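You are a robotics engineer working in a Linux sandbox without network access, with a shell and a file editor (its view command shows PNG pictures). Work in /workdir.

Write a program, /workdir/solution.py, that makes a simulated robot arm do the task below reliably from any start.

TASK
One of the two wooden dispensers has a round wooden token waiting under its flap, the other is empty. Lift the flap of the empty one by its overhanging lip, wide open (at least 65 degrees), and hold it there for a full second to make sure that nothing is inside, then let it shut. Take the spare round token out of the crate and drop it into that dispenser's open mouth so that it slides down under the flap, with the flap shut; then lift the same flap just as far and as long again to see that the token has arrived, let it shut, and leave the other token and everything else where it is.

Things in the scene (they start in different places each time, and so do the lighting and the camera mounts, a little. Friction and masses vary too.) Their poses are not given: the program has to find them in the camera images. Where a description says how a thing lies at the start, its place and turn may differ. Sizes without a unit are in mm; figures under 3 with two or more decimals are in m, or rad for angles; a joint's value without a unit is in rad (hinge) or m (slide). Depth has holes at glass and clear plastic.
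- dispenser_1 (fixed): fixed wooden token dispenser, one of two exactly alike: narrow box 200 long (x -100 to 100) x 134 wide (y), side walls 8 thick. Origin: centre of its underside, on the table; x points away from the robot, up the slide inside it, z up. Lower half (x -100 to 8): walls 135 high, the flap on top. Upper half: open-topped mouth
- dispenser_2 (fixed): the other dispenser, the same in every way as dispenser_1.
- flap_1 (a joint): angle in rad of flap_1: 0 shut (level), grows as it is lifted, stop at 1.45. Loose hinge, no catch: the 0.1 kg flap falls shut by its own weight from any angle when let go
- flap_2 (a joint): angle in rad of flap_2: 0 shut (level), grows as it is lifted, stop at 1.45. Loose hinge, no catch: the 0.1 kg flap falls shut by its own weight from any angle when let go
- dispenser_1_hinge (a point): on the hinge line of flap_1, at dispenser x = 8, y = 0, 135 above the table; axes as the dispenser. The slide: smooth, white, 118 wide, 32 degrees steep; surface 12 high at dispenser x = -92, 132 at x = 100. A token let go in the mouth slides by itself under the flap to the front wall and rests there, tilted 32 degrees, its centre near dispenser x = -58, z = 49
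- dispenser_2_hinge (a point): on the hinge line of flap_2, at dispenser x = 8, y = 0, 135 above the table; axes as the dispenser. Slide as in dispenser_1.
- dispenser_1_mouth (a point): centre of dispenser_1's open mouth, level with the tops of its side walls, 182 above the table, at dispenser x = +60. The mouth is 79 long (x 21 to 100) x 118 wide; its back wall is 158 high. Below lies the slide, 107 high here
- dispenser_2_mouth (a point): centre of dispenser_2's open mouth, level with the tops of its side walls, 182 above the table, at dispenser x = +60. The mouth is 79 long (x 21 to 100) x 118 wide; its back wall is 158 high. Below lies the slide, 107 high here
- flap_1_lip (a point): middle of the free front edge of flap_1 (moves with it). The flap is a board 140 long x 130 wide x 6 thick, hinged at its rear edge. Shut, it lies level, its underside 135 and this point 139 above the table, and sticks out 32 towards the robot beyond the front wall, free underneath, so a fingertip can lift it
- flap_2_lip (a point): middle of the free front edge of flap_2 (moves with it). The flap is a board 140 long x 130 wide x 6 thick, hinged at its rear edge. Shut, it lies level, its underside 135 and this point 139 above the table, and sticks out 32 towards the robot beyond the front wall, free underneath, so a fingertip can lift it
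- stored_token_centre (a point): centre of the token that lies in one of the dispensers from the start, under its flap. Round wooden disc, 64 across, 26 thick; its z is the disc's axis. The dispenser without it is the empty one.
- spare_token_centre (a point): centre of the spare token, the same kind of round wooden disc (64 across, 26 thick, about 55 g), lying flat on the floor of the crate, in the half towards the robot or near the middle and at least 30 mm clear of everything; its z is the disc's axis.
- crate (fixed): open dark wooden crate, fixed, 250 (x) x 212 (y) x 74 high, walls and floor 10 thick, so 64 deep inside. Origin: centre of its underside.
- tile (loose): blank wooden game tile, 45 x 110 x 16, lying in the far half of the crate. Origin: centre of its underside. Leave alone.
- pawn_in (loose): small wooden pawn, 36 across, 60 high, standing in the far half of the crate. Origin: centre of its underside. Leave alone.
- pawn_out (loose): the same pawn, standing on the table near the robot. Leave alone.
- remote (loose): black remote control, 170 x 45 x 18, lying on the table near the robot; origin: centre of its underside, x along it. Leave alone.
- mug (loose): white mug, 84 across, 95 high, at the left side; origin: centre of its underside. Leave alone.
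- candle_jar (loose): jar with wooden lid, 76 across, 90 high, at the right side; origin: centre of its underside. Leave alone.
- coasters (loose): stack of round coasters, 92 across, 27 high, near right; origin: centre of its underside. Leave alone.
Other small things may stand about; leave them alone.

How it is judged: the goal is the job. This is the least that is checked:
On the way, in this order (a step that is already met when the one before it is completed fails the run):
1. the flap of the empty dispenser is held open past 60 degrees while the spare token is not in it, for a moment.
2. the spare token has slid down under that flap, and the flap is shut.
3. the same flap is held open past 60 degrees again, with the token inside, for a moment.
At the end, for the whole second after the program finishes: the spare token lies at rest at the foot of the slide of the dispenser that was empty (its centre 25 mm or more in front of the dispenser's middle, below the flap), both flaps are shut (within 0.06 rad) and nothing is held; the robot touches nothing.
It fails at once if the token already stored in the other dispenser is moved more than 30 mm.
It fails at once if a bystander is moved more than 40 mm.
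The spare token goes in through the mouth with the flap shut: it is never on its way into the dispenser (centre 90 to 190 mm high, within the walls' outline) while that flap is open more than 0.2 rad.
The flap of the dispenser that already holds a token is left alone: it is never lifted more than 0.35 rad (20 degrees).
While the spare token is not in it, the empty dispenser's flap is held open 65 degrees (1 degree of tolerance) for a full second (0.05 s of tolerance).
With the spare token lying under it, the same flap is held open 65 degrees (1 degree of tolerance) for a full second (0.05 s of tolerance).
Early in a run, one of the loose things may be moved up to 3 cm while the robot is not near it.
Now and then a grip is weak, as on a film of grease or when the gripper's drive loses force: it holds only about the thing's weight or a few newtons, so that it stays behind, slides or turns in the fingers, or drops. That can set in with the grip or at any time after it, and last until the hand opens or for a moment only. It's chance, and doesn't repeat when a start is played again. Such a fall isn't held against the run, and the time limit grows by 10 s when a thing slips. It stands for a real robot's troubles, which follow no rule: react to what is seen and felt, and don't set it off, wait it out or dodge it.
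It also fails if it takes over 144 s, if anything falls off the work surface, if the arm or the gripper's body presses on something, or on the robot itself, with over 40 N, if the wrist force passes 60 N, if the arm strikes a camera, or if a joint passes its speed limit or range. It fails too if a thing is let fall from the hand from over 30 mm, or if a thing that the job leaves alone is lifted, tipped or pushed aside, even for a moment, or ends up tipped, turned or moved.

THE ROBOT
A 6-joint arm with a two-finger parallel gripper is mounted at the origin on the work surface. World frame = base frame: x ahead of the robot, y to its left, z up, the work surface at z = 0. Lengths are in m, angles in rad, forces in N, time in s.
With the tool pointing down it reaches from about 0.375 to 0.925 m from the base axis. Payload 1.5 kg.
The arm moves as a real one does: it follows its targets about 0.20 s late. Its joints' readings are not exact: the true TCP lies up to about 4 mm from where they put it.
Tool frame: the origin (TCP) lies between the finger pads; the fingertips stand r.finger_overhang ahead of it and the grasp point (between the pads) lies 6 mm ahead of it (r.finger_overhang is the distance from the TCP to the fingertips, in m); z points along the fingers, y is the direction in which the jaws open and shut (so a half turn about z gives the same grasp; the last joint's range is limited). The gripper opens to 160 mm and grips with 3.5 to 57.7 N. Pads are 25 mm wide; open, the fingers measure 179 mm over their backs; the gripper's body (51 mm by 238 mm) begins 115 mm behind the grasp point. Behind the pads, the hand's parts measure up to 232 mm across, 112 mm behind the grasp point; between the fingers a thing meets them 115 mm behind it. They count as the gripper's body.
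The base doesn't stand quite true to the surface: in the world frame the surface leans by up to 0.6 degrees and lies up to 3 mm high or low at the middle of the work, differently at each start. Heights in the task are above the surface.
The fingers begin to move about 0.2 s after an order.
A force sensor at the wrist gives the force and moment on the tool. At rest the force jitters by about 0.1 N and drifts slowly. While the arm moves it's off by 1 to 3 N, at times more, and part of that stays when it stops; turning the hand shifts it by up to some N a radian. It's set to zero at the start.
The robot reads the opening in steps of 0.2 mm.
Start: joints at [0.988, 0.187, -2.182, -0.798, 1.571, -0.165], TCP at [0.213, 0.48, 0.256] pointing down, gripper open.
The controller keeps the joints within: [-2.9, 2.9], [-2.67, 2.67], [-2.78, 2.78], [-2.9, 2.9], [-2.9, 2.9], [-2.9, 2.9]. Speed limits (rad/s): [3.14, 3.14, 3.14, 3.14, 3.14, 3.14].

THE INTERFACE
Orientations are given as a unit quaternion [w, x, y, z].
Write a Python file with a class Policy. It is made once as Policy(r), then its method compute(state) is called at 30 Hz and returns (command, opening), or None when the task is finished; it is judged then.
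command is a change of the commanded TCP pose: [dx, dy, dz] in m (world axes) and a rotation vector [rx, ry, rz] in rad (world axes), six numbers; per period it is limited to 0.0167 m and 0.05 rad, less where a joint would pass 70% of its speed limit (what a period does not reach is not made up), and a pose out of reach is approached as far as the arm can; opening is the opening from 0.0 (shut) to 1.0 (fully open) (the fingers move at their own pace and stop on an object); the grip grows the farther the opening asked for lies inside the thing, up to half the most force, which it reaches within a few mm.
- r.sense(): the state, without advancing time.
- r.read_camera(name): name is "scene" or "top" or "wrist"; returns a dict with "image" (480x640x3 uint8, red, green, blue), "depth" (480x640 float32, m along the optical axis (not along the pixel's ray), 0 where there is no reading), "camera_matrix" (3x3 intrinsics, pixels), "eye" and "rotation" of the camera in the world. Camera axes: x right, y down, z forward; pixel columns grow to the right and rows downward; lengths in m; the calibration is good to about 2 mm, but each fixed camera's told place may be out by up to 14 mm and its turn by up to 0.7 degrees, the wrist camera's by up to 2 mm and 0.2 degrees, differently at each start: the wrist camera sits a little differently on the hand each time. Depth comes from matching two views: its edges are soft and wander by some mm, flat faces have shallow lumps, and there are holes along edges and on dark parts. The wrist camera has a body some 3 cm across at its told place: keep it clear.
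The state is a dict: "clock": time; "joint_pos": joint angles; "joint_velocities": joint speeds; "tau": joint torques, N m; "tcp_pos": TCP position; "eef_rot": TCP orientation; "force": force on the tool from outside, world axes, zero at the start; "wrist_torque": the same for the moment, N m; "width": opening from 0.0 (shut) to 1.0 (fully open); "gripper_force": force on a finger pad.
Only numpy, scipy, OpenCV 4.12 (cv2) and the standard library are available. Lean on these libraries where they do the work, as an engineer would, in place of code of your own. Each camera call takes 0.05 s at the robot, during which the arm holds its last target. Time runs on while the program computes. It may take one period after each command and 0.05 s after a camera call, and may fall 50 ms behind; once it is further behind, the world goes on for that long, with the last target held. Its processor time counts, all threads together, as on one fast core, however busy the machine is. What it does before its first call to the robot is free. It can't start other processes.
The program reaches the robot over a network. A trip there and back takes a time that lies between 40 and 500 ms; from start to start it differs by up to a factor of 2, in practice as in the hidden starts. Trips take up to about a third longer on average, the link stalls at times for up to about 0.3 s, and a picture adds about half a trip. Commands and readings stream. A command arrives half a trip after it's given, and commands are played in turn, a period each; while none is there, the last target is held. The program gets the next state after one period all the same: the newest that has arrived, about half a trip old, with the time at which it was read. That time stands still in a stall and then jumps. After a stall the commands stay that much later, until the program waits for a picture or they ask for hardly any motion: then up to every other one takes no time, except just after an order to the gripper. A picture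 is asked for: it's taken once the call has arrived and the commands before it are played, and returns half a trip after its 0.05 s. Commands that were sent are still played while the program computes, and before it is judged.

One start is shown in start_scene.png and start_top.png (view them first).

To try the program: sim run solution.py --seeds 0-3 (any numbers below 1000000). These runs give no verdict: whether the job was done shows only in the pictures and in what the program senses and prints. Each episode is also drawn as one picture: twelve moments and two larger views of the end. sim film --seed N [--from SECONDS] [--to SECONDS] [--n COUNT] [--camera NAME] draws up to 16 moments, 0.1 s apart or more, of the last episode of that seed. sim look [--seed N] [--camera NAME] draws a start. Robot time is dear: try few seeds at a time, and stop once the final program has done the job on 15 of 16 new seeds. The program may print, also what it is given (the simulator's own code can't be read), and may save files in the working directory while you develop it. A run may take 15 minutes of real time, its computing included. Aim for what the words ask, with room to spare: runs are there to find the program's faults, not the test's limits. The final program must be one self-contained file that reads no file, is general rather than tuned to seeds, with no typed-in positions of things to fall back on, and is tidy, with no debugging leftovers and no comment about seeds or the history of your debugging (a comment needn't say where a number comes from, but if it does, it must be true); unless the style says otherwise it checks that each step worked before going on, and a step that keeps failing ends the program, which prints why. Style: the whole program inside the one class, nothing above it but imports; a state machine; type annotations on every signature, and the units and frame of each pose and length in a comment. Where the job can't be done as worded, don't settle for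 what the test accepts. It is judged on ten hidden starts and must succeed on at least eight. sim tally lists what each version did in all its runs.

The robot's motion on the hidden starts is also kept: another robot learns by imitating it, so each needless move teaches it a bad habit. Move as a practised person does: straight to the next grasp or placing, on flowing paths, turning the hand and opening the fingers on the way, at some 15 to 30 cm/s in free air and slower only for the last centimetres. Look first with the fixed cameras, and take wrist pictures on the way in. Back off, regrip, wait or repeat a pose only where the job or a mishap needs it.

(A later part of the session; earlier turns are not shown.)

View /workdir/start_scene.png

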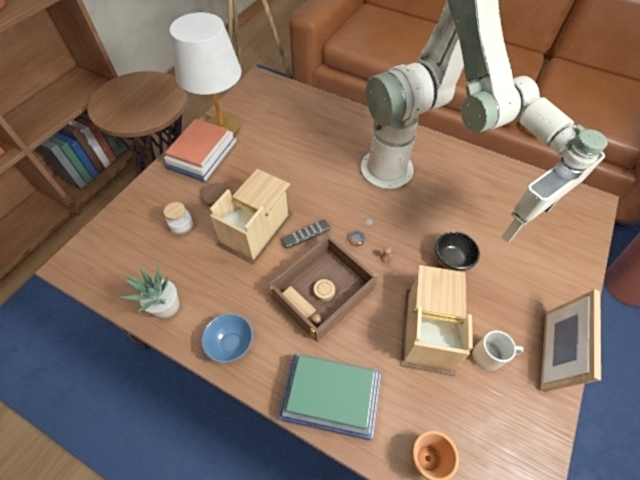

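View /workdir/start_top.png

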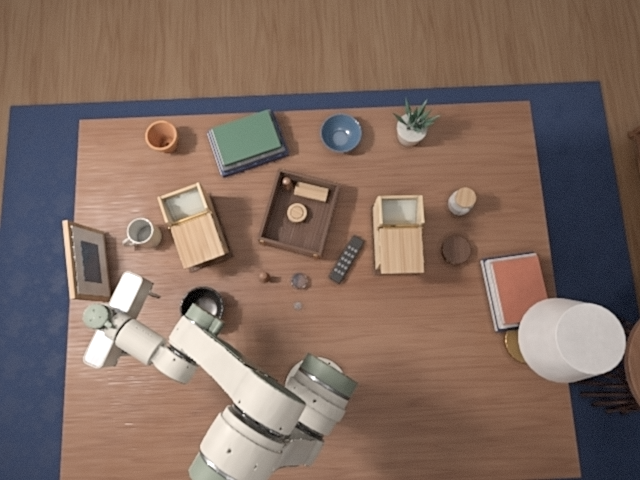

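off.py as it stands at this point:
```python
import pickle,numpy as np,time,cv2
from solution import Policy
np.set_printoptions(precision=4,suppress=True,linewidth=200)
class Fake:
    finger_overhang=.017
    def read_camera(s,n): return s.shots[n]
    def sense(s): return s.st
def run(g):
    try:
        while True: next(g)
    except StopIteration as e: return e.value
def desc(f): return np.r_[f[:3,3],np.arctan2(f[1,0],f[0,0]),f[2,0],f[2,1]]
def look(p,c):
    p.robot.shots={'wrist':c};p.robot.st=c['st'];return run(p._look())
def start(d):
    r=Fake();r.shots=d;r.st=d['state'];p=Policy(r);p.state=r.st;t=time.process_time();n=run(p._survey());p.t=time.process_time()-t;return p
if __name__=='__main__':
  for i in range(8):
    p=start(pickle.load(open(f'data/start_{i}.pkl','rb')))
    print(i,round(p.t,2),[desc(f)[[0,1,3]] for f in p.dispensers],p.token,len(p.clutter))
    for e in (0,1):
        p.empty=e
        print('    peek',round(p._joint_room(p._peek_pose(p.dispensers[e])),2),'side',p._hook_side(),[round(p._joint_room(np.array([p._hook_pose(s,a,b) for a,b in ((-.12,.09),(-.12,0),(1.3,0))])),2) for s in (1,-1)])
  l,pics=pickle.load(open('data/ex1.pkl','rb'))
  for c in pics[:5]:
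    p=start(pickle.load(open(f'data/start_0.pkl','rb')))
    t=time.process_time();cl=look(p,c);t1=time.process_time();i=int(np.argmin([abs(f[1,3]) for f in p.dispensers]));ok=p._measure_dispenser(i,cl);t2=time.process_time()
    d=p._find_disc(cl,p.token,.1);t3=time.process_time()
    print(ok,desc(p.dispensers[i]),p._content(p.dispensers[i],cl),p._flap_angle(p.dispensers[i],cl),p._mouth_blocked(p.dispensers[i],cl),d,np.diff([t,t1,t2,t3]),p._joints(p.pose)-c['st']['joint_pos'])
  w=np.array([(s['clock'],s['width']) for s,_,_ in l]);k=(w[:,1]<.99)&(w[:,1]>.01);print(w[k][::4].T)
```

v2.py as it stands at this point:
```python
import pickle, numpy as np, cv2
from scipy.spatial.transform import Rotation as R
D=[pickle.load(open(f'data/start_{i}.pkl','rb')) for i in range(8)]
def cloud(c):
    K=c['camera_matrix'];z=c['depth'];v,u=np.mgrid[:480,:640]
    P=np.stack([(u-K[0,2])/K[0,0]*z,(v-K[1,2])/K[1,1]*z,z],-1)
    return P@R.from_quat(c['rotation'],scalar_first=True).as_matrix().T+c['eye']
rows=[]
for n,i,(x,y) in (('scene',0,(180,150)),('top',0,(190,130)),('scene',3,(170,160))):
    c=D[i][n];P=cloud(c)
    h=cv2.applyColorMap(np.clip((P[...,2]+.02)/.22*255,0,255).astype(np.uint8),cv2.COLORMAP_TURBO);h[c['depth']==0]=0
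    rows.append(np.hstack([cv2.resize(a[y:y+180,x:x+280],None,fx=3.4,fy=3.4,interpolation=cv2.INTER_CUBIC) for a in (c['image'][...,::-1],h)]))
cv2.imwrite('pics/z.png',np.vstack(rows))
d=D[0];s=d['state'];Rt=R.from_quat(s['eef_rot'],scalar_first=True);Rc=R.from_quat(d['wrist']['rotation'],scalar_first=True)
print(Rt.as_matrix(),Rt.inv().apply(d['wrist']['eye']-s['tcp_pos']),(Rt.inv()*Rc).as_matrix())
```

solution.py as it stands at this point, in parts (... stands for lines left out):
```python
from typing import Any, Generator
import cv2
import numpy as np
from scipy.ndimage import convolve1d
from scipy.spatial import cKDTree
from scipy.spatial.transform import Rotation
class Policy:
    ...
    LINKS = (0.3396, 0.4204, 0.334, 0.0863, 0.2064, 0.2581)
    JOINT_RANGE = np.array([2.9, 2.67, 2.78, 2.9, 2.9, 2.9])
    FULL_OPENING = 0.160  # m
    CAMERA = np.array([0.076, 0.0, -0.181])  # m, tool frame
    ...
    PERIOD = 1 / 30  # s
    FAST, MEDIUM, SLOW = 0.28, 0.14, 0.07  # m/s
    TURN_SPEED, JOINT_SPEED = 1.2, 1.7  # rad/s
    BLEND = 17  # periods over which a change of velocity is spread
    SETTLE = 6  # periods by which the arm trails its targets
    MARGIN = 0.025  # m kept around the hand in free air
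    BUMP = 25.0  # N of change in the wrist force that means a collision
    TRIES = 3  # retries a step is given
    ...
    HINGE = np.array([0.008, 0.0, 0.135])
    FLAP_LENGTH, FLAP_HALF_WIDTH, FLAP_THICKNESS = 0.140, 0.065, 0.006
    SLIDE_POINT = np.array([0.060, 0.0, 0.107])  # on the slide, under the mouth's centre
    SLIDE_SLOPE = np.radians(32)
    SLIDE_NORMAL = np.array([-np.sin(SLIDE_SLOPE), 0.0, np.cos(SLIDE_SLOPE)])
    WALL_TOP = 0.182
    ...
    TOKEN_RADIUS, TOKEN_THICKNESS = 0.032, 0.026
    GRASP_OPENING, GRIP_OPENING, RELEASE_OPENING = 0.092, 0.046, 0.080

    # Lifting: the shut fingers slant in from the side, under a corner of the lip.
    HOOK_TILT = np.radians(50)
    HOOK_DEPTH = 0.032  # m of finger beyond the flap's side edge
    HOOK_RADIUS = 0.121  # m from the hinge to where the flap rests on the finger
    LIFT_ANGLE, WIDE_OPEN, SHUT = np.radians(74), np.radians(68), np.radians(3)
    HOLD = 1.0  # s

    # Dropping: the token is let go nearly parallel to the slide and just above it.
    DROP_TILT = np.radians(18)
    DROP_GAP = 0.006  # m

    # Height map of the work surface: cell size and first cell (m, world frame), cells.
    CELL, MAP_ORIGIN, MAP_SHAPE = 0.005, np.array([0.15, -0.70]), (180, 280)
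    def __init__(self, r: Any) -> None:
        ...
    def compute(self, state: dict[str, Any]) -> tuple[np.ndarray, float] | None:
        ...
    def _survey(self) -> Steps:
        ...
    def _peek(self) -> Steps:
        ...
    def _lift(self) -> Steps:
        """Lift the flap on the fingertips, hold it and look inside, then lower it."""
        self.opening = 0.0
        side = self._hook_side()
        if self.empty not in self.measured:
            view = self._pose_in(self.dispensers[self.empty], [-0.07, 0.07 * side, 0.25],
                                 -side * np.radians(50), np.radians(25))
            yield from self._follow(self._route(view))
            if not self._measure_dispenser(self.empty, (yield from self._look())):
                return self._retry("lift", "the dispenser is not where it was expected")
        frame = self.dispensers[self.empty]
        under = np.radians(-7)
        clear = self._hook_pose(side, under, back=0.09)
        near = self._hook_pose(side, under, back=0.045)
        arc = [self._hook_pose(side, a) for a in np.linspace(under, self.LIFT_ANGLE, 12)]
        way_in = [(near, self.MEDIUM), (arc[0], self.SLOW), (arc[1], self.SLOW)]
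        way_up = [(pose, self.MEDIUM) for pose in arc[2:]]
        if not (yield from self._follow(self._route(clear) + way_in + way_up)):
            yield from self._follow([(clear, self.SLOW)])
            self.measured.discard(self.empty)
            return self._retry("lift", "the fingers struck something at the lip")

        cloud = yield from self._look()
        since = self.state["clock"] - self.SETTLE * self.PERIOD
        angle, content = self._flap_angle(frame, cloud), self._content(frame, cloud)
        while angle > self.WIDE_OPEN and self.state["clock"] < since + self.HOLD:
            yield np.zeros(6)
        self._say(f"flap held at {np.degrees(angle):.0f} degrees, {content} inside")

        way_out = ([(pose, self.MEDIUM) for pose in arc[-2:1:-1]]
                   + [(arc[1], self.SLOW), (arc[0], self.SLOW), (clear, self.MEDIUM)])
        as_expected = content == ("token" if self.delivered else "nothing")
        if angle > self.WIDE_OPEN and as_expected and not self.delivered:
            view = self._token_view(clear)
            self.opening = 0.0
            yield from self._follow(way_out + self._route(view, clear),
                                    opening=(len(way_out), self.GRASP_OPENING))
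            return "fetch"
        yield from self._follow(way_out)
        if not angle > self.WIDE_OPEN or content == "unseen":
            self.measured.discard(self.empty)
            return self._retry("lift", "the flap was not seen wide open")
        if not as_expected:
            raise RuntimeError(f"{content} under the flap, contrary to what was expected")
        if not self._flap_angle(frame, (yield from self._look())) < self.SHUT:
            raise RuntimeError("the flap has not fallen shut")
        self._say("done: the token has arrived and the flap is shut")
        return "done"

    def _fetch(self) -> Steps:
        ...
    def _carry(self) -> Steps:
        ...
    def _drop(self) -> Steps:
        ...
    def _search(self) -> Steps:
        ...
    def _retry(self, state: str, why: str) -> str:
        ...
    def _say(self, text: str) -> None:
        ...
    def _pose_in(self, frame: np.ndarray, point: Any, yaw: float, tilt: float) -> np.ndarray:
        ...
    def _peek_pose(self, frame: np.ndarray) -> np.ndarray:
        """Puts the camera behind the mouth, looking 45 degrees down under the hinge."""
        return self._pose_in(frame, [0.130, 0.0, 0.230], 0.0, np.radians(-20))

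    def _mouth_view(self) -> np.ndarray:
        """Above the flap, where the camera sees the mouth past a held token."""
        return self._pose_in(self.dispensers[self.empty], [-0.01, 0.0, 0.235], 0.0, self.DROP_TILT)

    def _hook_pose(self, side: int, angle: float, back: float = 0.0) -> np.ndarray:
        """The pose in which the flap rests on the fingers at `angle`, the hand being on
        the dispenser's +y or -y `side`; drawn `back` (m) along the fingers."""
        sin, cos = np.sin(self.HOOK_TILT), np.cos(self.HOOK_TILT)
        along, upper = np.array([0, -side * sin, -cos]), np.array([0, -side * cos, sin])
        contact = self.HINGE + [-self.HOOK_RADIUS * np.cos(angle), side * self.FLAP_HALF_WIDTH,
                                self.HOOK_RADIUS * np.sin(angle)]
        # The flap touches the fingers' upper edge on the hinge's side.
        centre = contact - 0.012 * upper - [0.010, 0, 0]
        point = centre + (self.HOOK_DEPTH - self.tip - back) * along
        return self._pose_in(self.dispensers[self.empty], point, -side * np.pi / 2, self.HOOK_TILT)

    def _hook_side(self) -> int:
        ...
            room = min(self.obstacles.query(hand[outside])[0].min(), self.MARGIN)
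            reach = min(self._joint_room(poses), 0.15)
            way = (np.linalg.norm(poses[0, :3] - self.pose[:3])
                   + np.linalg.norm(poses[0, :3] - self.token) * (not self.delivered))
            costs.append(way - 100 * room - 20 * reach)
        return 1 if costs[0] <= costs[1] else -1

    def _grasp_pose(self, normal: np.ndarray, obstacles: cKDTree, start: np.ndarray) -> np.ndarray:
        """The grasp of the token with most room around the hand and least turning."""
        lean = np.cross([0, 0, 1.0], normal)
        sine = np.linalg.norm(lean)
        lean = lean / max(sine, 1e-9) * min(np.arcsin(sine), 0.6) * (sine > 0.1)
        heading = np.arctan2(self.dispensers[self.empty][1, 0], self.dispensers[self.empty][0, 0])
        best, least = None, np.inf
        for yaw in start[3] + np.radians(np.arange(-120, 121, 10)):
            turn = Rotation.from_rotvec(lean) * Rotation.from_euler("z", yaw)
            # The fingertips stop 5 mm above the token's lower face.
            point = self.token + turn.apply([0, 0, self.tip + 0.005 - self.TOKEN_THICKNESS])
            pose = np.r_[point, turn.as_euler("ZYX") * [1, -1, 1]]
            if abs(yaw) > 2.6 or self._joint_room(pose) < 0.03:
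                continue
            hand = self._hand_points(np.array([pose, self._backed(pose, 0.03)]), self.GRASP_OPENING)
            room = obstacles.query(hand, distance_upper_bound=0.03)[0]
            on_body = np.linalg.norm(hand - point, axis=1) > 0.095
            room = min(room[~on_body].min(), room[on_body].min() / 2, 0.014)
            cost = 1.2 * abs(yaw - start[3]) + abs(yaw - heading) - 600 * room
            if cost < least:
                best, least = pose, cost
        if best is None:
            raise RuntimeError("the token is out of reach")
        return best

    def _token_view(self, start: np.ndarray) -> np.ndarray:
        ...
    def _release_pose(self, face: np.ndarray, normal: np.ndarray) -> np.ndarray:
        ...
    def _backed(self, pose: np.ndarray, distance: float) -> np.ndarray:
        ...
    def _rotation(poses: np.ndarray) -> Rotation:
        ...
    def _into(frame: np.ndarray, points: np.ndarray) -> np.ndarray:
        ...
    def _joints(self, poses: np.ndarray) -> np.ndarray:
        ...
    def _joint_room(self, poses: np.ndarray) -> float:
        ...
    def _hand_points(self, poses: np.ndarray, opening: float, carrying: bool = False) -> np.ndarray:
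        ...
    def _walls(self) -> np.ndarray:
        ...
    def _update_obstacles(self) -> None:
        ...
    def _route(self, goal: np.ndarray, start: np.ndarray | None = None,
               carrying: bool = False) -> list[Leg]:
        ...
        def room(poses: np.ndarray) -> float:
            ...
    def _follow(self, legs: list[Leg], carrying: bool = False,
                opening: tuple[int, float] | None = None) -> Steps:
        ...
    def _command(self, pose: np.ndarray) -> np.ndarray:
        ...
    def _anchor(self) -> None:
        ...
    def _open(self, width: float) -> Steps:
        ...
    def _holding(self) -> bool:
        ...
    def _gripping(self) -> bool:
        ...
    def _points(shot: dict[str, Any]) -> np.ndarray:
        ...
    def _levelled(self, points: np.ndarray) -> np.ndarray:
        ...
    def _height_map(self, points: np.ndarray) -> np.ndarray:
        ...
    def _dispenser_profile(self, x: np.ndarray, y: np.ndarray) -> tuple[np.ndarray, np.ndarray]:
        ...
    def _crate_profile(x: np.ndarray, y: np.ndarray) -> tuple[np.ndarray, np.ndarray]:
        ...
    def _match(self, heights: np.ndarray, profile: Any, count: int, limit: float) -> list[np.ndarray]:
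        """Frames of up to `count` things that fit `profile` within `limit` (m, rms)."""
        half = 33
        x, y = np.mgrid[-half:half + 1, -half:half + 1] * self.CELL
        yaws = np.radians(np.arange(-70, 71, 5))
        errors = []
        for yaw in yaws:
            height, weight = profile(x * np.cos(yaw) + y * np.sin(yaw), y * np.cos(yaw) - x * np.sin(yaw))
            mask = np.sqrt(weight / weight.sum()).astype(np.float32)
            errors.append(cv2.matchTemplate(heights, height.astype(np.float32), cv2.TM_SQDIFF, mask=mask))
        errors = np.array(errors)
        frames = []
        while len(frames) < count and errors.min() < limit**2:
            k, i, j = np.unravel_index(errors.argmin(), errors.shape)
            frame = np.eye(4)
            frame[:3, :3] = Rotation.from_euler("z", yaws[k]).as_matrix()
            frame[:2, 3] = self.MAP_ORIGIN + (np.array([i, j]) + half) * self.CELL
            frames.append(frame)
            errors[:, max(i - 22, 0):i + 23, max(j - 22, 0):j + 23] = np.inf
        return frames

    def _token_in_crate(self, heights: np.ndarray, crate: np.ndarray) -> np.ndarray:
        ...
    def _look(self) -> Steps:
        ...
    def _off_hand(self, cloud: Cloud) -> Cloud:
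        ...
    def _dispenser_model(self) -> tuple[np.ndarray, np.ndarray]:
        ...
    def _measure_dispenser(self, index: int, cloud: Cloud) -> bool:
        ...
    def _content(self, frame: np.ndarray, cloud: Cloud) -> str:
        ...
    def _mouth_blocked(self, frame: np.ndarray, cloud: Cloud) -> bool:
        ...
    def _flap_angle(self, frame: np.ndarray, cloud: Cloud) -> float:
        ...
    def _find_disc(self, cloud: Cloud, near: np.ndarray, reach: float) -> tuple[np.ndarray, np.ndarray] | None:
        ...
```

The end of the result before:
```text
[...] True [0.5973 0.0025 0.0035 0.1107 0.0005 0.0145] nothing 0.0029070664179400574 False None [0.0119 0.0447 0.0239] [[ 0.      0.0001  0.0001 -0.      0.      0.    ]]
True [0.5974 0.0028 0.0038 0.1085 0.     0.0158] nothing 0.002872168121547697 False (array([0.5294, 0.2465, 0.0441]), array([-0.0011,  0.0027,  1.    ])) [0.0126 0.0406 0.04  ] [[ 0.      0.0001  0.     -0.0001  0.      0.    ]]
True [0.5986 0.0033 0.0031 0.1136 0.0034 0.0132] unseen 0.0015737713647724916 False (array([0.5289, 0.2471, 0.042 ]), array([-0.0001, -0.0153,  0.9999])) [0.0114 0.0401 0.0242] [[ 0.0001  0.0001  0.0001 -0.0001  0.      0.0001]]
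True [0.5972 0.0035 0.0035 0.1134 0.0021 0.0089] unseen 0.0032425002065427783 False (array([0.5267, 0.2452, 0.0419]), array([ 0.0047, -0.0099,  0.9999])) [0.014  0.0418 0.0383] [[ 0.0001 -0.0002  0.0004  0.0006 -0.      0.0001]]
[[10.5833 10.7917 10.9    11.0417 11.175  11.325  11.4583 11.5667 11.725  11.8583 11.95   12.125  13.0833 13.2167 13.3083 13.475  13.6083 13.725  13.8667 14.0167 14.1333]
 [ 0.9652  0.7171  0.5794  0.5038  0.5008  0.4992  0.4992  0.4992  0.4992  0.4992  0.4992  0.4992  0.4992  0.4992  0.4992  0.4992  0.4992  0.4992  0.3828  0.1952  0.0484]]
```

```bash
cd /workdir; cat > reach.py <<'E'
from off import *
from scipy.spatial.transform import Rotation as R
p=Policy(Fake())
for tilt,az in ((50,90),(40,90),(60,90),(50,105),(45,110),(50,115)):
    p.HOOK_TILT=np.radians(tilt);print(tilt,az)
    for r in (.52,.55,.6,.69):
        row=[]
        for w in (-40,-25,0,25,40):
            f=np.eye(4);f[:3,:3]=R.from_euler('z',w,degrees=True).as_matrix();f[0,3]=r;p.dispensers=[f,f]
            for s in (1,-1):
                ps=np.array([p._hook_pose(s,a,b) for a,b in ((-.12,0),(-.12,0),(1.3,0))]);ps[:,3]-=s*np.radians(az-90);ps[0]=p._backed(ps[0],.075)
                row.append(p._joint_room(ps))
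        print('  ',r,np.round(row,2))
E
python3 reach.py
```

```text
50 90
   0.52 [ 0.11 -0.57  0.27 -0.03  0.36  0.28 -0.04  0.05 -0.64 -0.06]
   0.55 [ 0.12 -0.32  0.28  0.04  0.44  0.32  0.04  0.07 -0.37 -0.04]
   0.6 [ 0.14 -0.11  0.31  0.17  0.55  0.38  0.17  0.11 -0.06 -0.02]
   0.69 [0.17 0.18 0.34 0.41 0.54 0.47 0.42 0.16 0.3  0.02]
40 90
   0.52 [ 0.2  -0.5   0.38 -0.07  0.28  0.36 -0.08  0.13 -0.73 -0.01]
   0.55 [ 0.21 -0.27  0.4   0.01  0.36  0.43  0.01  0.15 -0.26  0.01]
   0.6 [ 0.23 -0.08  0.42  0.15  0.49  0.51  0.15  0.19  0.03  0.03]
   0.69 [0.26 0.2  0.46 0.41 0.69 0.61 0.4  0.25 0.28 0.08]
60 90
   0.52 [ 0.03 -0.4   0.14  0.05  0.43  0.15  0.01 -0.02 -0.53 -0.11]
   0.55 [ 0.04 -0.23  0.16  0.1   0.42  0.18  0.08 -0.   -0.37 -0.09]
   0.6 [ 0.05 -0.1   0.18  0.21  0.41  0.23  0.2   0.02 -0.17 -0.07]
   0.69 [-0.2   0.18  0.21  0.3   0.39  0.31  0.33  0.06  0.15 -0.2 ]
50 105
   0.52 [-0.01 -0.1   0.12  0.19  0.42  0.15  0.1  -0.06 -0.09 -0.17]
   0.55 [-0.01 -0.01  0.13  0.25  0.44  0.18  0.18 -0.04  0.   -0.16]
   0.6 [ 0.    0.13  0.15  0.37  0.47  0.22  0.32 -0.02  0.14 -0.14]
   0.69 [-0.2   0.37  0.17  0.52  0.52  0.28  0.5   0.02  0.4  -0.2 ]
45 110
   0.52 [-0.03 -0.05  0.12  0.21  0.43  0.15  0.13 -0.08 -0.05 -0.2 ]
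   0.55 [-0.02  0.03  0.13  0.28  0.45  0.18  0.21 -0.06  0.03 -0.19]
   0.6 [-0.01  0.18  0.14  0.4   0.48  0.22  0.35 -0.04  0.18 -0.17]
   0.69 [-0.01  0.43  0.17  0.62  0.52  0.28  0.59  0.    0.43 -0.2 ]
50 115
   0.52 [-0.09  0.05  0.04  0.32  0.31  0.07  0.21 -0.13  0.04 -0.24]
   0.55 [-0.09  0.12  0.04  0.37  0.32  0.09  0.29 -0.12  0.12 -0.23]
   0.6 [-0.08  0.25  0.06  0.44  0.35  0.13  0.42 -0.1   0.25 -0.22]
   0.69 [-0.2   0.48  0.08  0.53  0.38  0.18  0.52 -0.07  0.5  -0.2 ]
```

```bash
cd /workdir; python3 - <<'E'
import re
s=open('solution.py').read()
a=s.index("    def _hook_pose(");b=s.index("    def _grasp_pose(")
s=s[:a]+'''    def _hook_pose(self, yaw: float, angle: float, back: float = 0.0) -> np.ndarray:
        """The pose in which the flap rests on the fingers at `angle`, drawn `back` (m) along
        them. The fingers point along `yaw`, dispenser frame, so the hand is on the other side."""
        turn = self._rotation(np.array([0, 0, 0, yaw, self.HOOK_TILT, 0]))
        upper, across, along = turn.as_matrix().T
        outward = np.array([-np.cos(angle), 0, np.sin(angle)])
        opening = np.array([np.sin(angle), 0, np.cos(angle)])
        # Fingertips that point towards the front wall or up at the flap need more room.
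        radius = self.HOOK_RADIUS + self.HOOK_DEPTH * max(along[0], 0) * np.cos(angle)
        contact = (self.HINGE + radius * outward - [0, np.sign(yaw) * self.FLAP_HALF_WIDTH, 0]
                   - self.HOOK_DEPTH * max(along @ opening, 0) * opening)
        # The flap touches the fingers' upper edge on the hinge's side.
        centre = contact - 0.012 * upper - 0.010 * np.sign(across[0]) * across
        point = centre + (self.HOOK_DEPTH - self.tip - back) * along
        return self._pose_in(self.dispensers[self.empty], point, yaw, self.HOOK_TILT)

    def _hook_yaw(self) -> float:
        """The direction to come in under the lip: room for hand and arm, then a short way."""
        def cost(yaw: float) -> float:
            poses = np.array([self._hook_pose(yaw, self.UNDER, back) for back in (0.09, 0.045, 0.0)]
                             + [self._hook_pose(yaw, self.LIFT_ANGLE)])
            hand = self._hand_points(poses, 0.0)
            outside = abs(self._into(self.dispensers[self.empty], hand)[:, 1]) > 0.10
            room = self.obstacles.query(hand[outside], distance_upper_bound=self.MARGIN)[0].min()
            way = (np.linalg.norm(poses[0, :3] - self.pose[:3])
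                   + np.linalg.norm(poses[0, :3] - self.token) * (not self.delivered))
            joints = self._joint_room(poses)
            return (way + 0.3 * abs(abs(yaw) - np.radians(85)) - 100 * min(room, self.MARGIN)
                    - 2 * min(joints, 0.35) - 30 * min(joints, 0.06))

        return min((side * np.radians(a) for side in (1, -1) for a in (65, 75, 85, 95, 105, 115)), key=cost)

'''+s[b:]
s=s.replace("side = self._hook_side()","yaw = self._hook_yaw()")
s=s.replace("""[-0.07, 0.07 * side, 0.25],
                                 -side * np.radians(50), np.radians(25))""","""[-0.07, -0.06 * np.sign(yaw), 0.25],
                                 np.sign(yaw) * np.radians(45), np.radians(25))""")
s=s.replace("        under = np.radians(-7)\n","").replace("self._hook_pose(side, under,","self._hook_pose(yaw, self.UNDER,").replace("self._hook_pose(side, a) for a in np.linspace(under,","self._hook_pose(yaw, a) for a in np.linspace(self.UNDER,")
s=s.replace("    LIFT_ANGLE, WIDE_OPEN, SHUT = np.radians(74), np.radians(68), np.radians(3)\n","    UNDER, LIFT_ANGLE = np.radians(-7), np.radians(74)  # ends of the fingers' arc\n    WIDE_OPEN, SHUT = np.radians(68), np.radians(3)  # flap angles as the camera checks them\n")
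s=s.replace("np.arange(-70, 71, 5)","np.arange(-63, 64, 7)")
s=s.replace("            self.opening = 0.0\n            yield from self._follow(way_out +","            yield from self._follow(way_out +")
open('solution.py','w').write(s)
o=open('off.py').read()
a=o.index("        print('    peek'");b=o.index("  l,pics")
o=o[:a]+"        t=time.process_time();y=p._hook_yaw();print('   ',round(np.degrees(y)),round(p._joint_room(np.array([p._hook_pose(y,a,b) for a,b in ((-.12,.09),(-.12,0),(1.3,0))])),2),time.process_time()-t)\n"
open('off.py','w').write(o)
E
python3 off.py
cat > dbg_tail.py <<'E'


_P = Policy
class Policy(_P):
    def __init__(s, r):
        import os
        s.shots=[];s.trace=[];s.id=len(os.listdir('/workdir/runs'))
        class W:
            finger_overhang=r.finger_overhang
            def sense(w): return r.sense()
            def read_camera(w,n):
                c=r.read_camera(n);c['st']=r.sense();c['phase']=s.phase;c['cmd']=s.pose.copy();c['frames']=[f.copy() for f in s.dispensers];c['empty']=s.empty;s.shots.append(c);return c
        super().__init__(W())
    def _anchor(s):
        p=s.pose.copy();super()._anchor();s._say(f'   look in {s.phase}: anchor {np.round((s.pose-p)*1000,1)}') if VERB else 0
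    def _measure_dispenser(s,i,c):
        f=s.dispensers[i].copy();ok=super()._measure_dispenser(i,c);g=s.dispensers[i]
        if VERB: s._say(f'   disp {i} {ok} shift {np.round((g[:3,3]-f[:3,3])@f[:3,:3]*1000,1)} yaw {np.degrees(np.arctan2(g[1,0],g[0,0])):.1f}')
        return ok
    def _hook_yaw(s):
        y=super()._hook_yaw()
        if VERB: s._say(f'   hook {np.degrees(y):.0f}')
        return y
    def _release_pose(s,f,n):
        t=s._rotation(s.pose).inv()
        if VERB: s._say(f'   in hand {np.round(t.apply(f-s.pose[:3])*1000,1)} {np.round(t.apply(n),2)}')
        return super()._release_pose(f,n)
    def compute(s,st):
        import pickle,traceback
        try: o=super().compute(st)
        except Exception: traceback.print_exc();print(traceback.format_exc());o=None
        s.trace.append((st,s.pose.copy(),s.phase,s.opening))
        if o is None:
            pickle.dump((s.shots,s.trace),open(f'/workdir/runs/{s.id}.pkl','wb'));print('saved',s.id)
        else: o=HOOK(s,o)
        return o
VERB=True
def HOOK(s,o): return o
E
mkdir -p runs; cat > show.py <<'E'
import pickle,sys,cv2,numpy as np
sh,tr=pickle.load(open(f'runs/{sys.argv[1]}.pkl','rb'))
im=[cv2.putText(c['image'][...,::-1].copy(),f"{i} {c['phase']} {c['st']['clock']:.1f}",(5,25),0,.8,(0,255,255),2) for i,c in enumerate(sh)]
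while len(im)%3: im.append(im[0]*0)
cv2.imwrite('pics/z.png',np.vstack([np.hstack(im[i:i+3]) for i in range(0,len(im),3)]))
E
cat solution.py dbg_tail.py > dbg.py; sim run dbg.py --seeds 0 --film; python3 show.py 0
```

View /workdir/pics/z.png

```text
0 0.48 [array([ 0.485 , -0.295 , -0.6109]), array([0.615 , 0.    , 0.1222])] [0.545 0.245 0.036] 5049
    -85 0.48 0.00734858599999999
    -85 0.41 0.006905594999999876
1 0.47 [array([ 0.625 , -0.025 , -0.2443]), array([ 0.525 ,  0.185 , -0.2443])] [ 0.575 -0.32   0.036] 4800
    85 0.4 0.00706031500000015
    -65 0.46 0.0058570239999999885
2 0.48 [array([ 0.56  ,  0.085 , -0.1222]), array([ 0.605 ,  0.27  , -0.2443])] [ 0.525 -0.225  0.036] 4450
    95 0.33 0.006780995999999817
    -75 0.34 0.0062845350000002576
3 0.46 [array([ 0.545 , -0.02  ,  0.3665]), array([ 0.54 , -0.255,  0.   ])] [0.535 0.3   0.036] 4412
    -115 0.31 0.0072368860000002755
    65 0.34 0.00595224399999994
4 0.46 [array([ 0.575 , -0.005 , -0.1222]), array([ 0.605 , -0.22  , -0.1222])] [0.505 0.26  0.036] 4915
    -85 0.56 0.0073574359999999395
    75 0.42 0.005957635000000128
5 0.47 [array([ 0.555 ,  0.08  , -0.1222]), array([0.49  , 0.325 , 0.1222])] [ 0.545 -0.275  0.036] 4713
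    95 0.33 0.006871255000000076
    115 0.42 0.0059087450000001596
6 0.46 [array([0.605 , 0.045 , 0.1222]), array([ 0.565, -0.355,  0.   ])] [0.575 0.3   0.036] 4879
    -85 0.46 0.006789075000000366
    -105 0.42 0.005737355000000832
7 0.46 [array([ 0.52  , -0.325 , -0.2443]), array([0.55, 0.25, 0.  ])] [ 0.515 -0.045  0.036] 4988
    -95 0.35 0.006896645000000312
    -85 0.36 0.005842105000000153
seed 0: ran (40.55 s, 0.5 s of it while the program computed)
  peaks (forces smoothed over 0.04 s; joint_speed as a share of its limit): {'wrist_N': 2.97, 'joint_speed': 0.53}
  printed:
    [  0.6 s]    look in survey: anchor [ 209.6  474.8  247.9 1153.1  -19.4    3.4]
    [  4.9 s]    look in peek: anchor [ 2.6  5.3  6.4  0.5 17.1 -2.7]
    [  4.9 s]    disp 1 True shift [-17.1   4.5   3.7] yaw 6.4
    [  4.9 s] nothing seen down the slide: the empty one is at (0.60, 0.00)
    [  4.9 s]    hook -85
    [ 10.5 s]    look in lift: anchor [ 0.3 -0.2  0.9  0.2  2.2 -1.1]
    [ 11.3 s] flap held at 73 degrees, nothing inside
    [ 15.9 s]    look in fetch: anchor [ 0.1  0.   0.2 -0.2  0.9  0. ]
    [ 15.9 s] the token is not where it was expected; going to 'search'
    [ 17.9 s]    look in search: anchor [ 0.1 -0.1 -0.7 -0.5 -0.9 -0.9]
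    [ 20.6 s]    look in search: anchor [-0.1  0.5  0.8  0.2  0.   1.6]
    [ 23.5 s]    look in fetch: anchor [ 1.1 -0.7  0.8 -0.8  1.4 -0.7]
    [ 23.5 s] the token is not where it was expected; going to 'search'
    [ 25.6 s]    look in search: anchor [-1.5  0.3 -2.4  0.7 -3.6  0.8]
    [ 28.4 s]    look in search: anchor [0.1 0.1 0.3 0.2 0.5 0.2]
    [ 31.3 s]    look in fetch: anchor [ 1.2 -0.3  1.8 -0.8  2.7 -0.8]
    [ 31.3 s] the token is not where it was expected; going to 'search'
    [ 33.2 s]    look in search: anchor [-1.1  0.2 -1.8  0.6 -2.8  0.6]
    [ 36.1 s]    look in search: anchor [ 0.2  0.2  0.6  0.3  1.1 -0. ]
    [ 38.9 s]    look in fetch: anchor [ 1.  -0.5  1.3 -1.1  2.  -0.6]
    [ 38.9 s] giving up in state 'fetch': the token is not where it was expected
    saved 0
seed 0 drawn, picture: /workdir/pics/film_10_0.png
1 run
```

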